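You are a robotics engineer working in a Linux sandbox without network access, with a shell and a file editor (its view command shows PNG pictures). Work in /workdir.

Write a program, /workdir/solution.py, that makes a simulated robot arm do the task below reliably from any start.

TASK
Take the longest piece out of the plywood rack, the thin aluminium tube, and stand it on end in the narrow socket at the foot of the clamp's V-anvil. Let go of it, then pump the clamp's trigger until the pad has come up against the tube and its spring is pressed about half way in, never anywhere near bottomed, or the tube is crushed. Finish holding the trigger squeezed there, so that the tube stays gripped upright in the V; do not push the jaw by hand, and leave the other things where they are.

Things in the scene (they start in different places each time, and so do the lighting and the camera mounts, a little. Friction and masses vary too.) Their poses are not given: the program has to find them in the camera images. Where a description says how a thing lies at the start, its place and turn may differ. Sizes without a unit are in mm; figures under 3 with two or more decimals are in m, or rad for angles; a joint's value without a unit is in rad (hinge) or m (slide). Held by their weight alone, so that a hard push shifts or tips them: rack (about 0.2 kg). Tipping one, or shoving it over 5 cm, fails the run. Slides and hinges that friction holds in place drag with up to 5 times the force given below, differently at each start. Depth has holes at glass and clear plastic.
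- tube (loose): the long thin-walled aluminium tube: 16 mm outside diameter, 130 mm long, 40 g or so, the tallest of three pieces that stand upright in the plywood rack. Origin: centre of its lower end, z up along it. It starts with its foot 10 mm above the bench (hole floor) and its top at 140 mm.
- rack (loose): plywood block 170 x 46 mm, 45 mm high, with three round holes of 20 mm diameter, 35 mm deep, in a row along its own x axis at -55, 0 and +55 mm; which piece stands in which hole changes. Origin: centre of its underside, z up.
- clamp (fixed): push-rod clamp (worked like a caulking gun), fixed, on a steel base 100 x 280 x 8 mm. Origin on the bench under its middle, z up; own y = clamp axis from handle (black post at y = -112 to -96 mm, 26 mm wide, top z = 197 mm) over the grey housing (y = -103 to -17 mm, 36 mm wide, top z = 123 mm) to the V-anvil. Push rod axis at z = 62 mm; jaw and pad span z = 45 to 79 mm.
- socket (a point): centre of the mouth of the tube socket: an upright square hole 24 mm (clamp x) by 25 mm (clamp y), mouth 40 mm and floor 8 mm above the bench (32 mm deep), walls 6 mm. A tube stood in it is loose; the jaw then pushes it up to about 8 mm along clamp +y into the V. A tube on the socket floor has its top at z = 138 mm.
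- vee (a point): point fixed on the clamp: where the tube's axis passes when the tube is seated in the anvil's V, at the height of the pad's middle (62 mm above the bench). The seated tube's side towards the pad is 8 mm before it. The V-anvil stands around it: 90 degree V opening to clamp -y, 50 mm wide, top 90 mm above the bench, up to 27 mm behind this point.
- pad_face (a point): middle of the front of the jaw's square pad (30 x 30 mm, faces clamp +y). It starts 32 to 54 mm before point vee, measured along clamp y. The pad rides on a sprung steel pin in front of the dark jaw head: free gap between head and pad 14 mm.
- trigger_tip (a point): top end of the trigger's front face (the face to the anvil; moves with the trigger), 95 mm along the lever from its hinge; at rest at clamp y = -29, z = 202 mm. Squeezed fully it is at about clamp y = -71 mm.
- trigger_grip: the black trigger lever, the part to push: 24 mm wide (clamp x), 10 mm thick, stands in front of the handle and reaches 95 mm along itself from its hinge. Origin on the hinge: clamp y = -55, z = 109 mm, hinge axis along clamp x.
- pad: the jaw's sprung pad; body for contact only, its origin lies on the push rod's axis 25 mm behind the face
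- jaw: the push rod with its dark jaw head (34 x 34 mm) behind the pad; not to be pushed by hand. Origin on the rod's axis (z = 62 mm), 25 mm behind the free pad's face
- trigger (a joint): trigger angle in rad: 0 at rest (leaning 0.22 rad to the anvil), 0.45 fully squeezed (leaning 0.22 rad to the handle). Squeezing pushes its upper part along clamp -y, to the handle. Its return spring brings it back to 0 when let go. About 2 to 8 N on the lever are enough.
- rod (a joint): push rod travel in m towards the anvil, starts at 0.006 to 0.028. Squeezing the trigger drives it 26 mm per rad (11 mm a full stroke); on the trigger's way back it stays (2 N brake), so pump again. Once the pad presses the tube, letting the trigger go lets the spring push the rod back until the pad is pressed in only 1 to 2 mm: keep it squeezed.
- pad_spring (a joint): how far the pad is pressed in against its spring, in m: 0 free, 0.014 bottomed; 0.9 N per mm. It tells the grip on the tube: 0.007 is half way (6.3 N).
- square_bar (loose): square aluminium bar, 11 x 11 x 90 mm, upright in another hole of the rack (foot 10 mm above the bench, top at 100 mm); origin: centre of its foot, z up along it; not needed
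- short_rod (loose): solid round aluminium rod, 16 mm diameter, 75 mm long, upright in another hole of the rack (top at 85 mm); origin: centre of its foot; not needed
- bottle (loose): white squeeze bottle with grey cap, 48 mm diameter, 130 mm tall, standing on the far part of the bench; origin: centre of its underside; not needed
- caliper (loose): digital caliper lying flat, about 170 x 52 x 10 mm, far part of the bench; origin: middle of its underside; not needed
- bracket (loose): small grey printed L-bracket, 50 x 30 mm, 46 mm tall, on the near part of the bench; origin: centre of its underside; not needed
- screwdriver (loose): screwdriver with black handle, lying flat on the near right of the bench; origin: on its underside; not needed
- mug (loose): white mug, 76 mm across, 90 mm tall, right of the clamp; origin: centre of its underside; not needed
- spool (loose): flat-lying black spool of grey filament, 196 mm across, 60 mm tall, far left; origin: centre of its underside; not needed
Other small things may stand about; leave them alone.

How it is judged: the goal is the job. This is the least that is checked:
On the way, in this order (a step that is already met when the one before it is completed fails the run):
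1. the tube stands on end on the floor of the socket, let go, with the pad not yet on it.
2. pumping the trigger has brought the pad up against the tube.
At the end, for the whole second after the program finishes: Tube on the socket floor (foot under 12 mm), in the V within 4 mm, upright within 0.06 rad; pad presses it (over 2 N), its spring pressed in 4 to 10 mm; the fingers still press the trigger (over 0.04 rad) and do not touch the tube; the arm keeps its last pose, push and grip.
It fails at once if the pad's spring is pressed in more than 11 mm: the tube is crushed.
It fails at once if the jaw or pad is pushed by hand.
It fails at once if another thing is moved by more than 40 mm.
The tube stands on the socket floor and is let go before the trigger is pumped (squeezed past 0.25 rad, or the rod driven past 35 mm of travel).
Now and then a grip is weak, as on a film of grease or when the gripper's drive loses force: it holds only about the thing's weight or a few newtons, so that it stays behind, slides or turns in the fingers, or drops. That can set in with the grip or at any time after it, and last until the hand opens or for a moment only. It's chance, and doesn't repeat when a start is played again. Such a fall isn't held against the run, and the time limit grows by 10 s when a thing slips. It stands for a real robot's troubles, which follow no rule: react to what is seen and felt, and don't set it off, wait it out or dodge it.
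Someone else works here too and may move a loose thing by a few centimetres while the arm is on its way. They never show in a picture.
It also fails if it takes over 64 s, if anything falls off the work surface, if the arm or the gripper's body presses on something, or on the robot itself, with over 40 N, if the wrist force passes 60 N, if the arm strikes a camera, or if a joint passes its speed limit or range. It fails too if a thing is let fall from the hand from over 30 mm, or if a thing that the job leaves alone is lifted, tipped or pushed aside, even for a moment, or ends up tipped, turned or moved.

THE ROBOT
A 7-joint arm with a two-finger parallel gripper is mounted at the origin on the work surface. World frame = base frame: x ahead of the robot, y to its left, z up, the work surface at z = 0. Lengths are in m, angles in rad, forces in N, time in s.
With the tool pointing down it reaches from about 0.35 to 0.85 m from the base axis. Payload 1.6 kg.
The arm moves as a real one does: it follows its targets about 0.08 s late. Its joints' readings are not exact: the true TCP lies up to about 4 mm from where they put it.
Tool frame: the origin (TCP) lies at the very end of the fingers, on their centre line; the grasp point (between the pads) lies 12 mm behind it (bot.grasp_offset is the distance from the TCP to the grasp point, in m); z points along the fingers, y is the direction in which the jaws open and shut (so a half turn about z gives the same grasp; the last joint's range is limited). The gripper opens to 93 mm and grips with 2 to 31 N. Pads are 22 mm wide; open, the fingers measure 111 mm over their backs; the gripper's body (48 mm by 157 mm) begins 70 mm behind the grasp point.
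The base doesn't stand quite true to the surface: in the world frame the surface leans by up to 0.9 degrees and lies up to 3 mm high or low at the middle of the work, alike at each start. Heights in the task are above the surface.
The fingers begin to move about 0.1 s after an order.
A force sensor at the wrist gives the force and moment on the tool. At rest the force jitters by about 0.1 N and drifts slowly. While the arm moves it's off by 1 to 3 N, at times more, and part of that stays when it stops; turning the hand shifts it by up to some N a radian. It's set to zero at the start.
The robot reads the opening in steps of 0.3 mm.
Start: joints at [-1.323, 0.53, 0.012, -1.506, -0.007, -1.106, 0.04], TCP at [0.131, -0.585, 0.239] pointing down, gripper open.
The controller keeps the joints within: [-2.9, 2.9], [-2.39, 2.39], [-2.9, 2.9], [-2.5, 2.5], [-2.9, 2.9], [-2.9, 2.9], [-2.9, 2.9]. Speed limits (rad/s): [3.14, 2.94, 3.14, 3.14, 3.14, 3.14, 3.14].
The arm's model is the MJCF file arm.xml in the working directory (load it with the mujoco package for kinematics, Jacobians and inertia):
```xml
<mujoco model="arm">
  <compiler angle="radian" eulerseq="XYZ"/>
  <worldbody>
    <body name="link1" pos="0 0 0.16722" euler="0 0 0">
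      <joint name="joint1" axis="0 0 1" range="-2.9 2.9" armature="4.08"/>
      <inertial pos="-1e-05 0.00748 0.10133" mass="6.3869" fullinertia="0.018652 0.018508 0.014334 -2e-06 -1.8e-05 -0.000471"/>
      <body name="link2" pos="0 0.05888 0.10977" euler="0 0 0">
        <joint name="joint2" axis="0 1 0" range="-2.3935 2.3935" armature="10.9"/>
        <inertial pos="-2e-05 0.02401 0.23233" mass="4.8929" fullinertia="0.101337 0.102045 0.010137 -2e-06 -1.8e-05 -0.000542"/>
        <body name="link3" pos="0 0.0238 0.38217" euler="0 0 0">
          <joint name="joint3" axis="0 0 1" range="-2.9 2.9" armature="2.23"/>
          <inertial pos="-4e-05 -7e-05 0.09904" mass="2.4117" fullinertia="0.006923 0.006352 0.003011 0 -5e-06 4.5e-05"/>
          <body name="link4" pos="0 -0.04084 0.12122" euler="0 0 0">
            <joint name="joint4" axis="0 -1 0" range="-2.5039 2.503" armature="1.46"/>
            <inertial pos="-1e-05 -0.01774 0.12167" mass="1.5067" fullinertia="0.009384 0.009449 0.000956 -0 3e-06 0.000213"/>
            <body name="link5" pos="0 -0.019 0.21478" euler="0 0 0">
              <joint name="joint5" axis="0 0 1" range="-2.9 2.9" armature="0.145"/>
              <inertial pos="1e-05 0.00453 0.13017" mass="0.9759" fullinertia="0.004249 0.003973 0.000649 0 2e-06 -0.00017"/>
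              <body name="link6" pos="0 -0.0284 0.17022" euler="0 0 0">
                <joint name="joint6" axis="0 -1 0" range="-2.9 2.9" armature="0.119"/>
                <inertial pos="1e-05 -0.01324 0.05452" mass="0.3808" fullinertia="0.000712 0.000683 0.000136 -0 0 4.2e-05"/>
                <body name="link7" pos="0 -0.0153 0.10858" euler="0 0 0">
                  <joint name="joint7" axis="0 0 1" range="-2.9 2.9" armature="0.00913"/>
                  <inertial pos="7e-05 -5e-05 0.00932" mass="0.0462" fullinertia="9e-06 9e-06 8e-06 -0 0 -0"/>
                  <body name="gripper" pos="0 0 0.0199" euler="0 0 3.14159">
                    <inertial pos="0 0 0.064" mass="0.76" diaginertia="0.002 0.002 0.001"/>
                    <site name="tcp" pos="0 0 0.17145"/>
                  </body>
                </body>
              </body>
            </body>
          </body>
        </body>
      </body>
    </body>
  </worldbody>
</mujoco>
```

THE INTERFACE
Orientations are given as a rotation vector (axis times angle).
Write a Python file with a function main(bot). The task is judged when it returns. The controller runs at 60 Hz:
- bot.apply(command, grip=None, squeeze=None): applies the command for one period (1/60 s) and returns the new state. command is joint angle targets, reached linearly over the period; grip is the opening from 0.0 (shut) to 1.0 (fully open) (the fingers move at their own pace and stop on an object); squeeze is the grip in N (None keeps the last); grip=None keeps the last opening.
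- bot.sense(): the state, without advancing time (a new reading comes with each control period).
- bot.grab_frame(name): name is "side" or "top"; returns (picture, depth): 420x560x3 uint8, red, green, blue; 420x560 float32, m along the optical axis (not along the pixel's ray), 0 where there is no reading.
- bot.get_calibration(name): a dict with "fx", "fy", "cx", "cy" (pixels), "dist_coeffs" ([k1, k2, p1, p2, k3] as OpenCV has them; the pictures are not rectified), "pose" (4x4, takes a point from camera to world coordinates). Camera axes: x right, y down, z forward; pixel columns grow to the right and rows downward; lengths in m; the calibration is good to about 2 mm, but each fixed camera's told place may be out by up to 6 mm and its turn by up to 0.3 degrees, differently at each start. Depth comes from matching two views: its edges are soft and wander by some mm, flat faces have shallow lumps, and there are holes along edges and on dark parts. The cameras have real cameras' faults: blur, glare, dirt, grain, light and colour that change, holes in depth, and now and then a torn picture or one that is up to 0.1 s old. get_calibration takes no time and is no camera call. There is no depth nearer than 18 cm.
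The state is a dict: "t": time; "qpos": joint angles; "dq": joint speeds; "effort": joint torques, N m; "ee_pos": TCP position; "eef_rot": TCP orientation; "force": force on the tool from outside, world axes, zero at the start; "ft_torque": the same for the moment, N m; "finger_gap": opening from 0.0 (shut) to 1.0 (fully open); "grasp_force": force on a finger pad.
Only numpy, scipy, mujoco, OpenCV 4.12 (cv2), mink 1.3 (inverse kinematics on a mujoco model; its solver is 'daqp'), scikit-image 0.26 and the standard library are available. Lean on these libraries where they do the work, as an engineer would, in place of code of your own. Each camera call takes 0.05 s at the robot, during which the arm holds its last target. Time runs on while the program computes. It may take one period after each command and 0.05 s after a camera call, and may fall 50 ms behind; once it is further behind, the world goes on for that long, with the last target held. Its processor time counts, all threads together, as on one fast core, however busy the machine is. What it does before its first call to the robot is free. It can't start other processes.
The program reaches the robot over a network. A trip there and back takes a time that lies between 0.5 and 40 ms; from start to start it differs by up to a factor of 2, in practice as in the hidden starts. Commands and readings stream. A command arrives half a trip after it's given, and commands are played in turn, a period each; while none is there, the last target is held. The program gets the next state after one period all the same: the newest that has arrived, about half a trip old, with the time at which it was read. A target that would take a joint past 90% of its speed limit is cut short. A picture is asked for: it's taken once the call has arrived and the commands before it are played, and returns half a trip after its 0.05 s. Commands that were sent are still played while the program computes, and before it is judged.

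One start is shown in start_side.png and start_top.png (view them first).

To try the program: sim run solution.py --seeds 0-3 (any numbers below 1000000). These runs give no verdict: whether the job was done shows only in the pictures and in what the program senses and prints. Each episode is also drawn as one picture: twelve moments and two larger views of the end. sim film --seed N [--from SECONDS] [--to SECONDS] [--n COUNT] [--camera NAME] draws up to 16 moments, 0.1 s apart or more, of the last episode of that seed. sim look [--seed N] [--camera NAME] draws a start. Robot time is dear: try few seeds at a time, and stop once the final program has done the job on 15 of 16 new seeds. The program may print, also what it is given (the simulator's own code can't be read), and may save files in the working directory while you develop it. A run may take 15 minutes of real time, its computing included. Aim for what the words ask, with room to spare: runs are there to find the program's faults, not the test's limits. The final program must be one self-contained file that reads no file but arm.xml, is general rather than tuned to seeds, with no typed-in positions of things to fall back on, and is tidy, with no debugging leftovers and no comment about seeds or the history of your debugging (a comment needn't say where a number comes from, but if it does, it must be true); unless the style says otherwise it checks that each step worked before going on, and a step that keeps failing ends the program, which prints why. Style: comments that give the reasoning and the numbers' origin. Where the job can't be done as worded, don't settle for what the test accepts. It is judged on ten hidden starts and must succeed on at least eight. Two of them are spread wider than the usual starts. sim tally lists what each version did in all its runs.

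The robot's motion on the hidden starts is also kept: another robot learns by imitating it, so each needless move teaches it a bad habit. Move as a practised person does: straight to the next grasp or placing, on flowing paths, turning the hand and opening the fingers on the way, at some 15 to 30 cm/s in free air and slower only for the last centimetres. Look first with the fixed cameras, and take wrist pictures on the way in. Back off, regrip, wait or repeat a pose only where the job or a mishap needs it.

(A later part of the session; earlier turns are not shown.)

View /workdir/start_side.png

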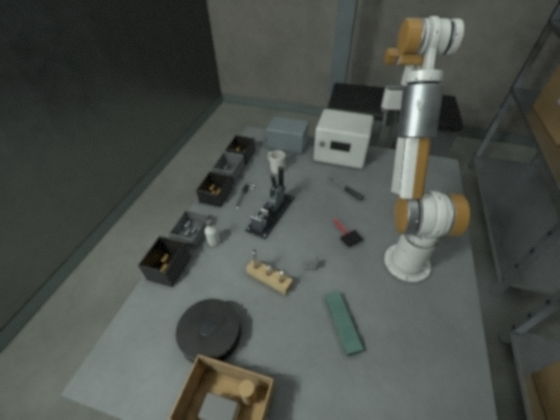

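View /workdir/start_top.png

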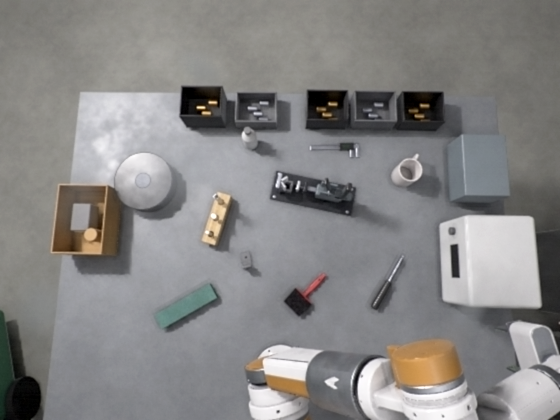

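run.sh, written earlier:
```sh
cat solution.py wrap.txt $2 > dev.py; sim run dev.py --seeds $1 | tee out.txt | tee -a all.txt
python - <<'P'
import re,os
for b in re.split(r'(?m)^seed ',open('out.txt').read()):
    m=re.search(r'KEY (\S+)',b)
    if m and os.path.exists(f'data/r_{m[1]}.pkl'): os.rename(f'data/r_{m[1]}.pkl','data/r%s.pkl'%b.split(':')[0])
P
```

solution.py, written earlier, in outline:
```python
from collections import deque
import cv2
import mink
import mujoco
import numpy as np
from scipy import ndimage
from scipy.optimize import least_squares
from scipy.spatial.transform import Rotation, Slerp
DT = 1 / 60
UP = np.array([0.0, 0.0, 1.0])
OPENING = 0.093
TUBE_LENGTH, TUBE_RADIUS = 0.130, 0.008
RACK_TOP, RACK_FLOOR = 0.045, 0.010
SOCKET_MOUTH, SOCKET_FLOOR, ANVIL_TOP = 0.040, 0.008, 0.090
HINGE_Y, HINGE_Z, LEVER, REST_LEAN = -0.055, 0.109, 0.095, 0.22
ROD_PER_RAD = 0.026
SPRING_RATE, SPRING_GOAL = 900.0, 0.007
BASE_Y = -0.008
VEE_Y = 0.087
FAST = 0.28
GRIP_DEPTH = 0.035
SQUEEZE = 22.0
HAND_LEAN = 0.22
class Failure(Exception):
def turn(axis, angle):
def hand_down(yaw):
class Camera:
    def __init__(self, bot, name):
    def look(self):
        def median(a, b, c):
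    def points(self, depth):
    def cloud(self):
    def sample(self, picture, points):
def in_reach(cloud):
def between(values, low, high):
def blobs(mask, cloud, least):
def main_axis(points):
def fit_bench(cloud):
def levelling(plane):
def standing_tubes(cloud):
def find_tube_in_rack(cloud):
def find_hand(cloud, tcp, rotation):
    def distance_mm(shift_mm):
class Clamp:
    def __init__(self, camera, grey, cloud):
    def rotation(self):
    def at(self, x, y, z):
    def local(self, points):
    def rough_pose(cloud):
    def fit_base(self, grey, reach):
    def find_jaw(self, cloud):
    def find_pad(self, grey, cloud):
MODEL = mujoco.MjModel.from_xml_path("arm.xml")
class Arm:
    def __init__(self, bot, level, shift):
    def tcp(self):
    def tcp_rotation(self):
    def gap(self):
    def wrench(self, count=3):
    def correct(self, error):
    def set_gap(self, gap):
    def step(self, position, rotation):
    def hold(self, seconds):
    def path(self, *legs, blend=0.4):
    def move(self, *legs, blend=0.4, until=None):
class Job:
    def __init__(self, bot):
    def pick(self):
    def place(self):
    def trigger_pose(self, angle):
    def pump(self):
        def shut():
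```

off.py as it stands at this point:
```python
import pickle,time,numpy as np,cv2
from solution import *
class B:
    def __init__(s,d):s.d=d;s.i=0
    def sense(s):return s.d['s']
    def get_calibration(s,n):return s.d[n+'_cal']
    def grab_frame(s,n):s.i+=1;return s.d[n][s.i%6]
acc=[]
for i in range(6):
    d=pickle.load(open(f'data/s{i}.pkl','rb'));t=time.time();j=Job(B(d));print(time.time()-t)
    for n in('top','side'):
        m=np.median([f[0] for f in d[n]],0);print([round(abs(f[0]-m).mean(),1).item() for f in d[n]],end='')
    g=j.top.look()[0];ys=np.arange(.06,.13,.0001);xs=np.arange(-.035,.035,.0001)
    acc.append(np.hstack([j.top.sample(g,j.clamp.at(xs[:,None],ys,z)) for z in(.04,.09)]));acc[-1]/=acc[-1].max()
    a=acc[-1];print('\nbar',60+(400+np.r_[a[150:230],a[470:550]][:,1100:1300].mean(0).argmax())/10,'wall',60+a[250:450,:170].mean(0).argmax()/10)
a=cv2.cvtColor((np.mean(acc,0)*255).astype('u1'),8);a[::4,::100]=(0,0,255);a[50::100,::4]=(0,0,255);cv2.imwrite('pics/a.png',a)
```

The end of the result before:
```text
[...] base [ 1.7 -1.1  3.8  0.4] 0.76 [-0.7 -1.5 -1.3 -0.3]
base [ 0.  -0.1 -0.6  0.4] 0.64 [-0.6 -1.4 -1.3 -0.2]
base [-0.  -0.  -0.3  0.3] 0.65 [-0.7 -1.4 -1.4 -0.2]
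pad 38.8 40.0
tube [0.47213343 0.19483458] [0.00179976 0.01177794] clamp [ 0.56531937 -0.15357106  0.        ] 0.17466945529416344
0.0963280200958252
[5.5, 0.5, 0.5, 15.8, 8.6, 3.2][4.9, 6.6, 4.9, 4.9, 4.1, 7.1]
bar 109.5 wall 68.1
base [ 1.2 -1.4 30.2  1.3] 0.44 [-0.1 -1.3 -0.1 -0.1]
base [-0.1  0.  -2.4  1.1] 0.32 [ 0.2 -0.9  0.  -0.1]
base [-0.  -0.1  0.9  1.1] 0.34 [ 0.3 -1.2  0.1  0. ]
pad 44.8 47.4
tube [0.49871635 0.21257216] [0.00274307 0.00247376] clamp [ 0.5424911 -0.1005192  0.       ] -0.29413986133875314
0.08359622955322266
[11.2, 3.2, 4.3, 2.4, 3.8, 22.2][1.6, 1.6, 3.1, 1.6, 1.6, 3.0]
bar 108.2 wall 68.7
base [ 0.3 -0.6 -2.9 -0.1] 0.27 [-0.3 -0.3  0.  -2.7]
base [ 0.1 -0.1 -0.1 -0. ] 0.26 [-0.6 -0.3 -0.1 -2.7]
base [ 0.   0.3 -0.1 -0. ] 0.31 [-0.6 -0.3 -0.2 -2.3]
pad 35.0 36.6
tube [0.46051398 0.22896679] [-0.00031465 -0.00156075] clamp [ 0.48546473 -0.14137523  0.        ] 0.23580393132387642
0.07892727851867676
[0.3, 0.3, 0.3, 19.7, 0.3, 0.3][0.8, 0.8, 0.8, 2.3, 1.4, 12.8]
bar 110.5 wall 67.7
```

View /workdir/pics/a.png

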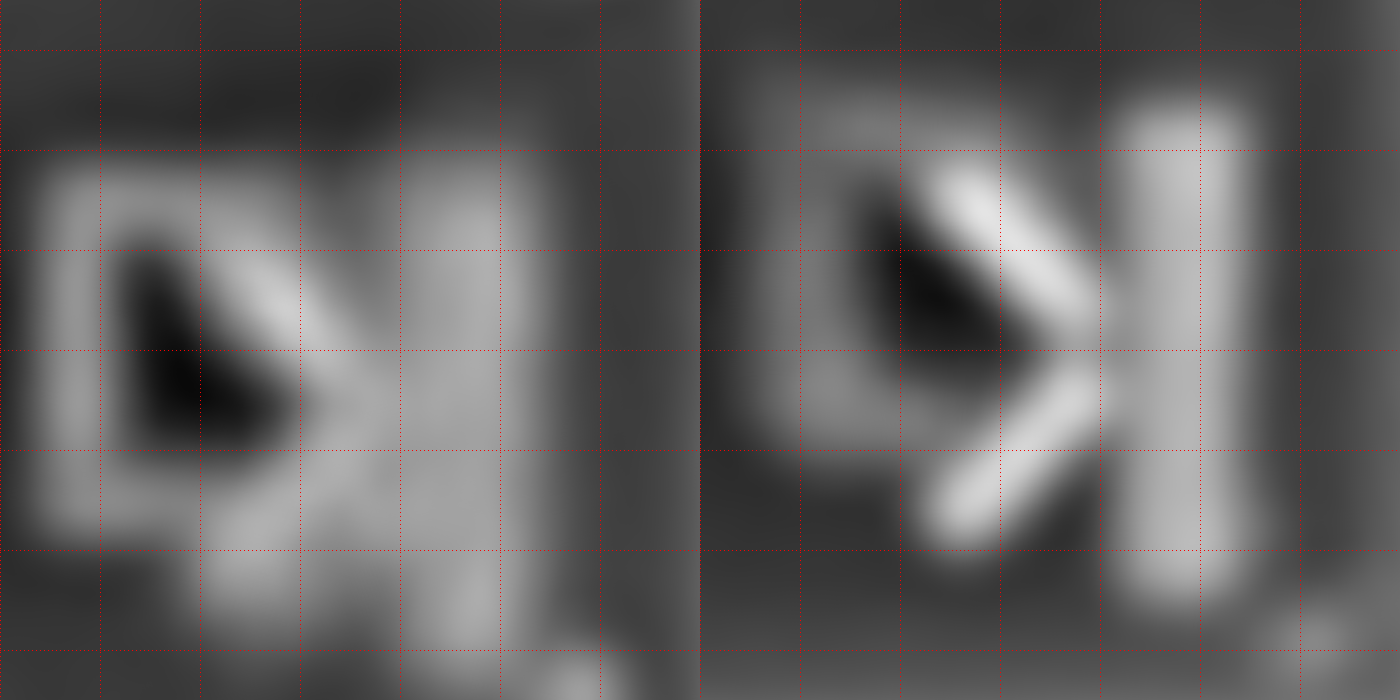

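```bash
cd /workdir; bash run.sh 0-1
cat > pl.py <<'E'
import sys,pickle,numpy as np,cv2
from solution import *
def load(n):
    d=pickle.load(open(f'data/r{n}.pkl','rb'))
    class B:
        def get_calibration(s,n):return d['cal'][n]
        def grab_frame(s,n):f=s.q.pop(0);return f[2][0],f[2][1].astype('f4')/1e4
    b=B();C={}
    for n in('top','side'):C[n]=Camera(b,n);C[n].axes,C[n].place=d['cams'][n]
    c=Clamp.__new__(Clamp);c.camera=C['top'];c.origin,c.yaw,c.pad_y=d['clamp'];b.q=list(d['fr']);V=[]
    while b.q: n,i=b.q[0][:2];g,dep=C[n].look();V.append((n,i,g,C[n].points(dep)))
    return d,C,c,V
def plot(ser,w=1600,h=260,lab=''):
    im=np.full((h,w,3),255,'u1');xs=np.concatenate([s[0] for s in ser]);ys=np.concatenate([s[1] for s in ser]);x0,x1,y0,y1=xs.min(),xs.max(),ys.min(),ys.max()+1e-9
    X=lambda x:(50+(x-x0)/(x1-x0)*(w-60));Y=lambda y:(h-15-(y-y0)/(y1-y0)*(h-25))
    def tk(a,b,n):
        s=10**np.floor(np.log10((b-a)/n));s*=next(k for k in(1,2,5,10) if (b-a)/(s*k)<=n);return np.arange(np.ceil(a/s)*s,b,s)
    for x in tk(x0,x1,w/60):cv2.line(im,(int(X(x)),0),(int(X(x)),h),(225,)*3);cv2.putText(im,'%g'%round(x,4),(int(X(x)),h-2),0,.4,0)
    for y in tk(y0,y1,9):cv2.line(im,(0,int(Y(y))),(w,int(Y(y))),(225,)*3);cv2.putText(im,'%g'%round(y,4),(0,int(Y(y))),0,.4,0)
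    for (x,y),c in zip(ser,[(0,0,255),(0,160,0),(255,0,0),(0,160,255),(200,0,200),(0,0,0)]*3):cv2.polylines(im,[np.c_[X(x),Y(y)].astype('i4')],False,c)
    cv2.putText(im,lab,(60,15),0,.5,0);return im
def arr(d,c):
    L=d['log'];g=lambda k:np.array([l[2][k] for l in L]);R=c.rotation.as_matrix()
    return g('t'),c.local(g('ee_pos')@d['level'].T+np.array([l[1] for l in L]))*1e3,g('force')@R,g('ft_torque')@R,g('finger_gap')*93,g('grasp_force')
if __name__=='__main__':
  o=[]
  for n in sys.argv[1:]:
    d,C,c,V=load(n);t,p,f,m,gap,gf=arr(d,c)
    o+=[plot([(t,a) for a in f.T],lab=n+' F'),plot([(t,a) for a in m.T],lab='M'),plot([(t,gap),(t,gf),(t,p[:,2]/3),(t,p[:,1].clip(-70,100))],lab='gap,gf,z/3,y')]
  cv2.imwrite('pics/a.png',np.vstack(o))
E
python pl.py 0 1
```

View /workdir/pics/a.png

```text
seed 0: ran (31.66 s, 0.17 s of it while the program computed)
  peaks (forces smoothed over 0.04 s; joint_speed as a share of its limit): {'wrist_N': 14.02, 'joint_speed': 0.28}
  printed:
    base [  1.5  -2.  -12.2   0.4] 0.38 [-0.7 -1.4 -0.  -0.2]
    base [ 0.1  0.1 -0.   0.4] 0.37 [-0.6 -1.3 -0.1 -0.1]
    base [-0.   0.1  0.9  0.4] 0.41 [-0.5 -1.4  0.1 -0.2]
    pad 35.6 38.6
    tube [0.576657   0.40203568] [-0.00141948  0.00153825] clamp [ 0.46624412 -0.12607466  0.        ] 0.22127882530837995
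    hand 807 [-1.2  2.4 -2.2] 0.91
    hand 702 [-1.4 -0.7 -2.4] 0.82
    again [ 8.21352005e-05 -8.19563866e-06]
    gap 0.015296813988414504
    hand 746 [ 4.5 -0.9 -0.1] 1.63
    V at [ -1.43681739   0.94236477 160.05794437]
    floor at [ 0.44614303 -0.04362629  0.00713504]
    travel 0.04740000000000002 5 0.3646153846153848
    0.04807999999999998 0.04499999999999989
    0.057559999999999986 0.05419999999999983
    0.06703999999999999 0.06219999999999978
    0.07651999999999999 0.07139999999999973
    0.086 0.07819999999999969
    KEY 0.31702 T 29.1
seed 1: ran (27.77 s, 0.07 s of it while the program computed)
  peaks (forces smoothed over 0.04 s; joint_speed as a share of its limit): {'wrist_N': 21.36, 'joint_speed': 0.27}
  printed:
    base [ 1.1 -3.5  5.4  1.3] 0.35 [ 0.  -0.3  0.3 -0.3]
    base [ 0.1 -0.1  1.   1.3] 0.31 [ 0.  -0.3  0.2 -0.3]
    base [-0.1  0.  -0.5  1.3] 0.37 [ 0.1 -0.5  0.2 -0.1]
    pad 46.0 46.0
    tube [0.48854679 0.26138315] [0.00377354 0.00061738] clamp [ 0.53010301 -0.22771301  0.        ] 0.10705355577132152
    hand 691 [-5.3  4.4 -3.6] 0.8
    hand 828 [-6.8  0.5 -3.7] 1.04
    again [-0.00064749  0.00020221]
    gap 0.015565179146105985
    hand 648 [ 4.7 -2.3 -2.6] 1.89
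    V at [ -0.93842383   6.05219298 159.99697909]
    floor at [ 0.51944198 -0.13773868  0.03943677]
    travel 0.04000000000000009 4 0.3846153846153855
    0.055999999999999925 0.05439999999999983
    0.06599999999999995 0.06359999999999977
    0.07599999999999997 0.07519999999999971
    0.086 0.08299999999999966
    KEY 0.31646 T 25.1833
seed 0 drawn, picture: /workdir/pics/film_12_0.png
seed 1 drawn, picture: /workdir/pics/film_12_1.png
2 run
```

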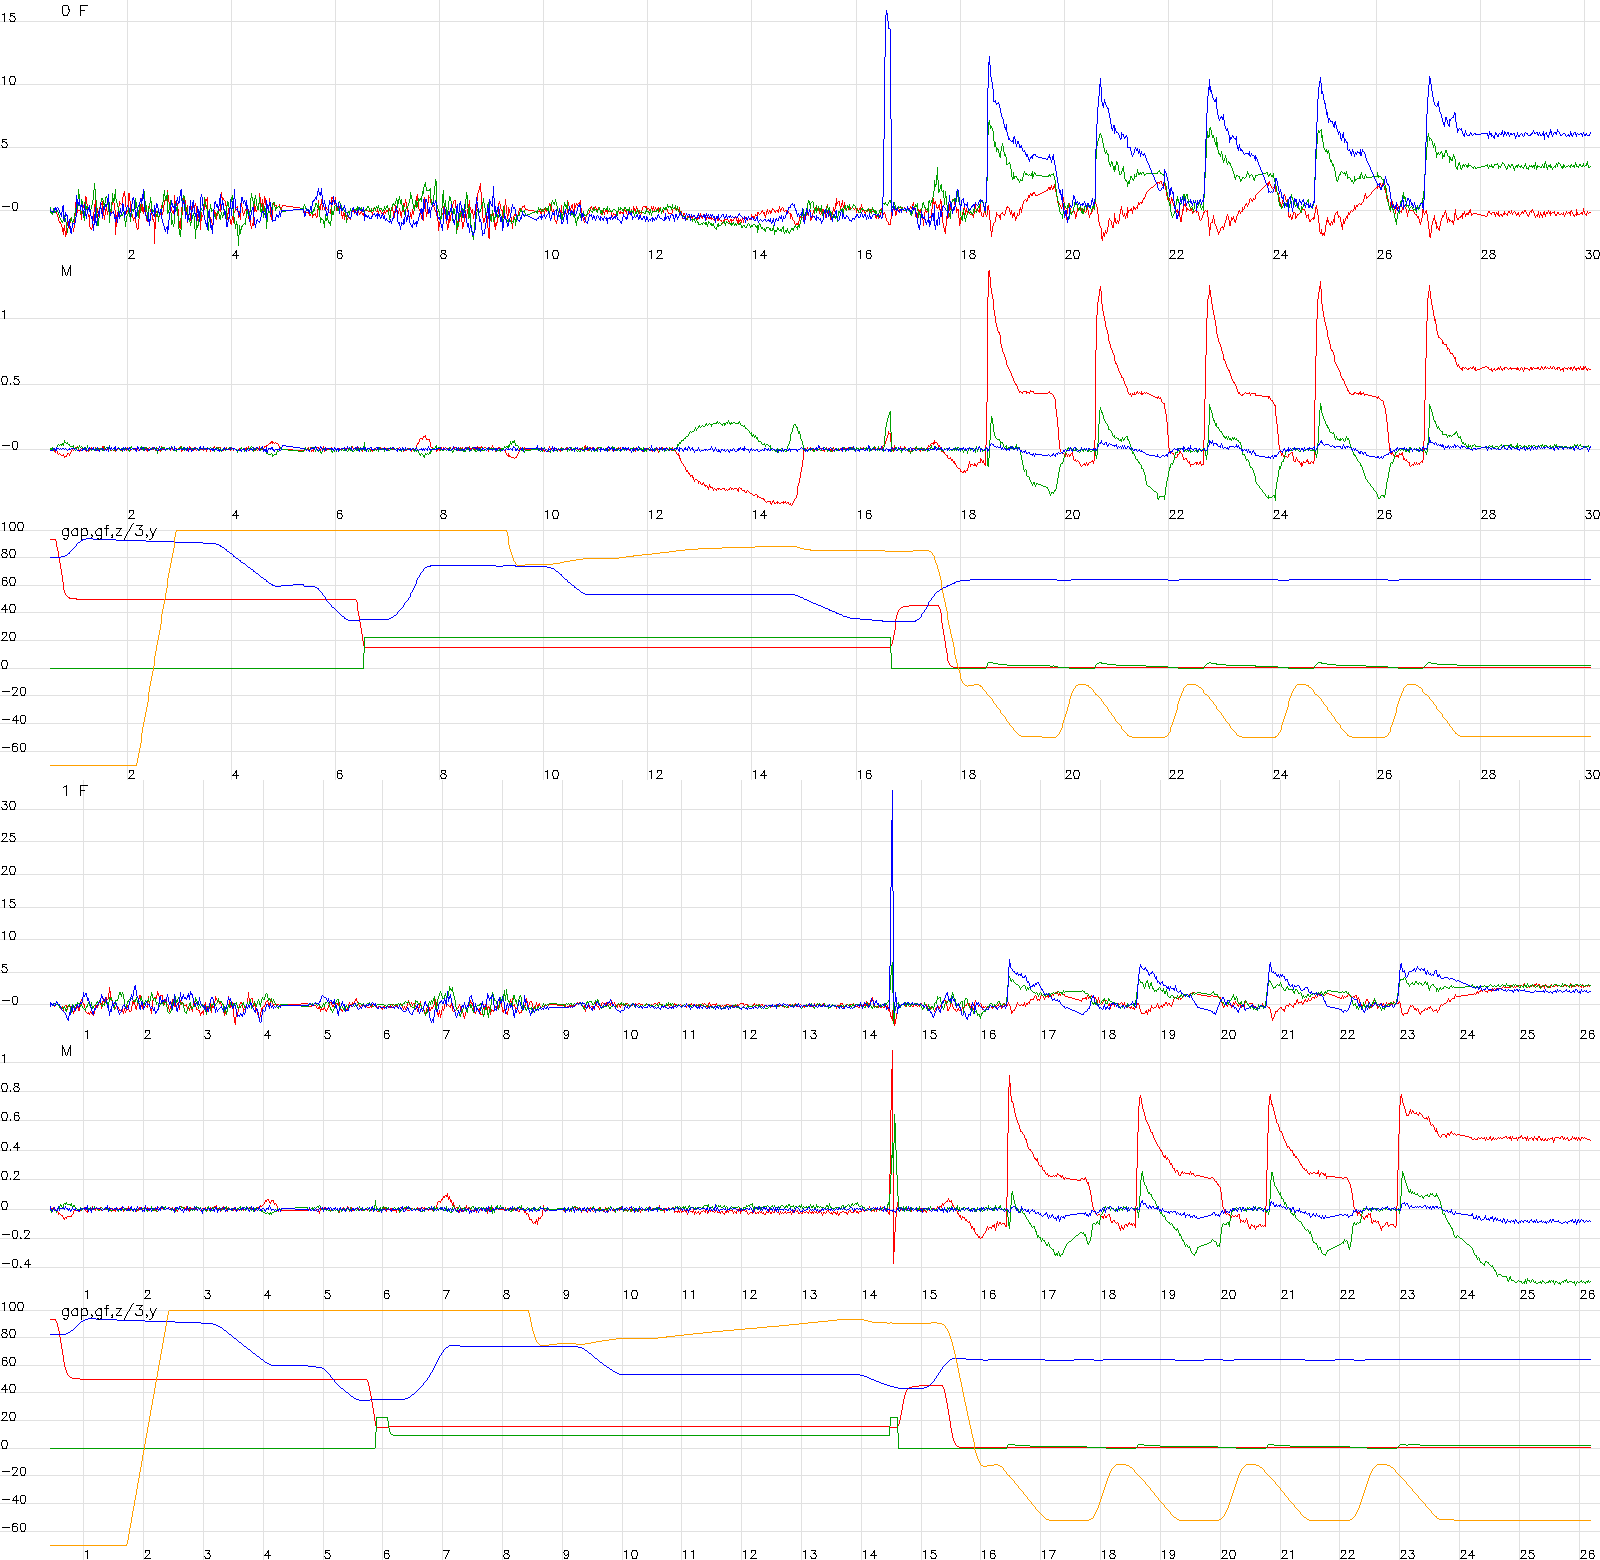

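```bash
cd /workdir; cat > jaw.py <<'E'
from pl import *
cols=[]
for n in sys.argv[1:]:
    d,C,c,V=load(n);ys=np.arange(-.02,.125,.00033);xs=np.arange(-.03,.03,.00033);r=[]
    T=[v for v in V if v[0]=='top'];T=T[:1]+T[2:][-7:]
    for _,i,g,P in T:
        G=c.at(xs[:,None],ys,.077);a=C['top'].sample(g,G);h=C['top'].sample(np.nan_to_num(P[...,2]).copy(),G)
        r.append(np.hstack([cv2.cvtColor((np.clip(a/a.max(),0,1)**.7*255).astype('u1'),8),cv2.applyColorMap((h/.15*255).clip(0,255).astype('u1'),20)]))
    r+=[r[0]*0]*(8-len(r));cols.append(np.vstack(r))
cv2.imwrite('pics/a.png',np.hstack(cols))
E
python jaw.py 0 1
```

View /workdir/pics/a.png

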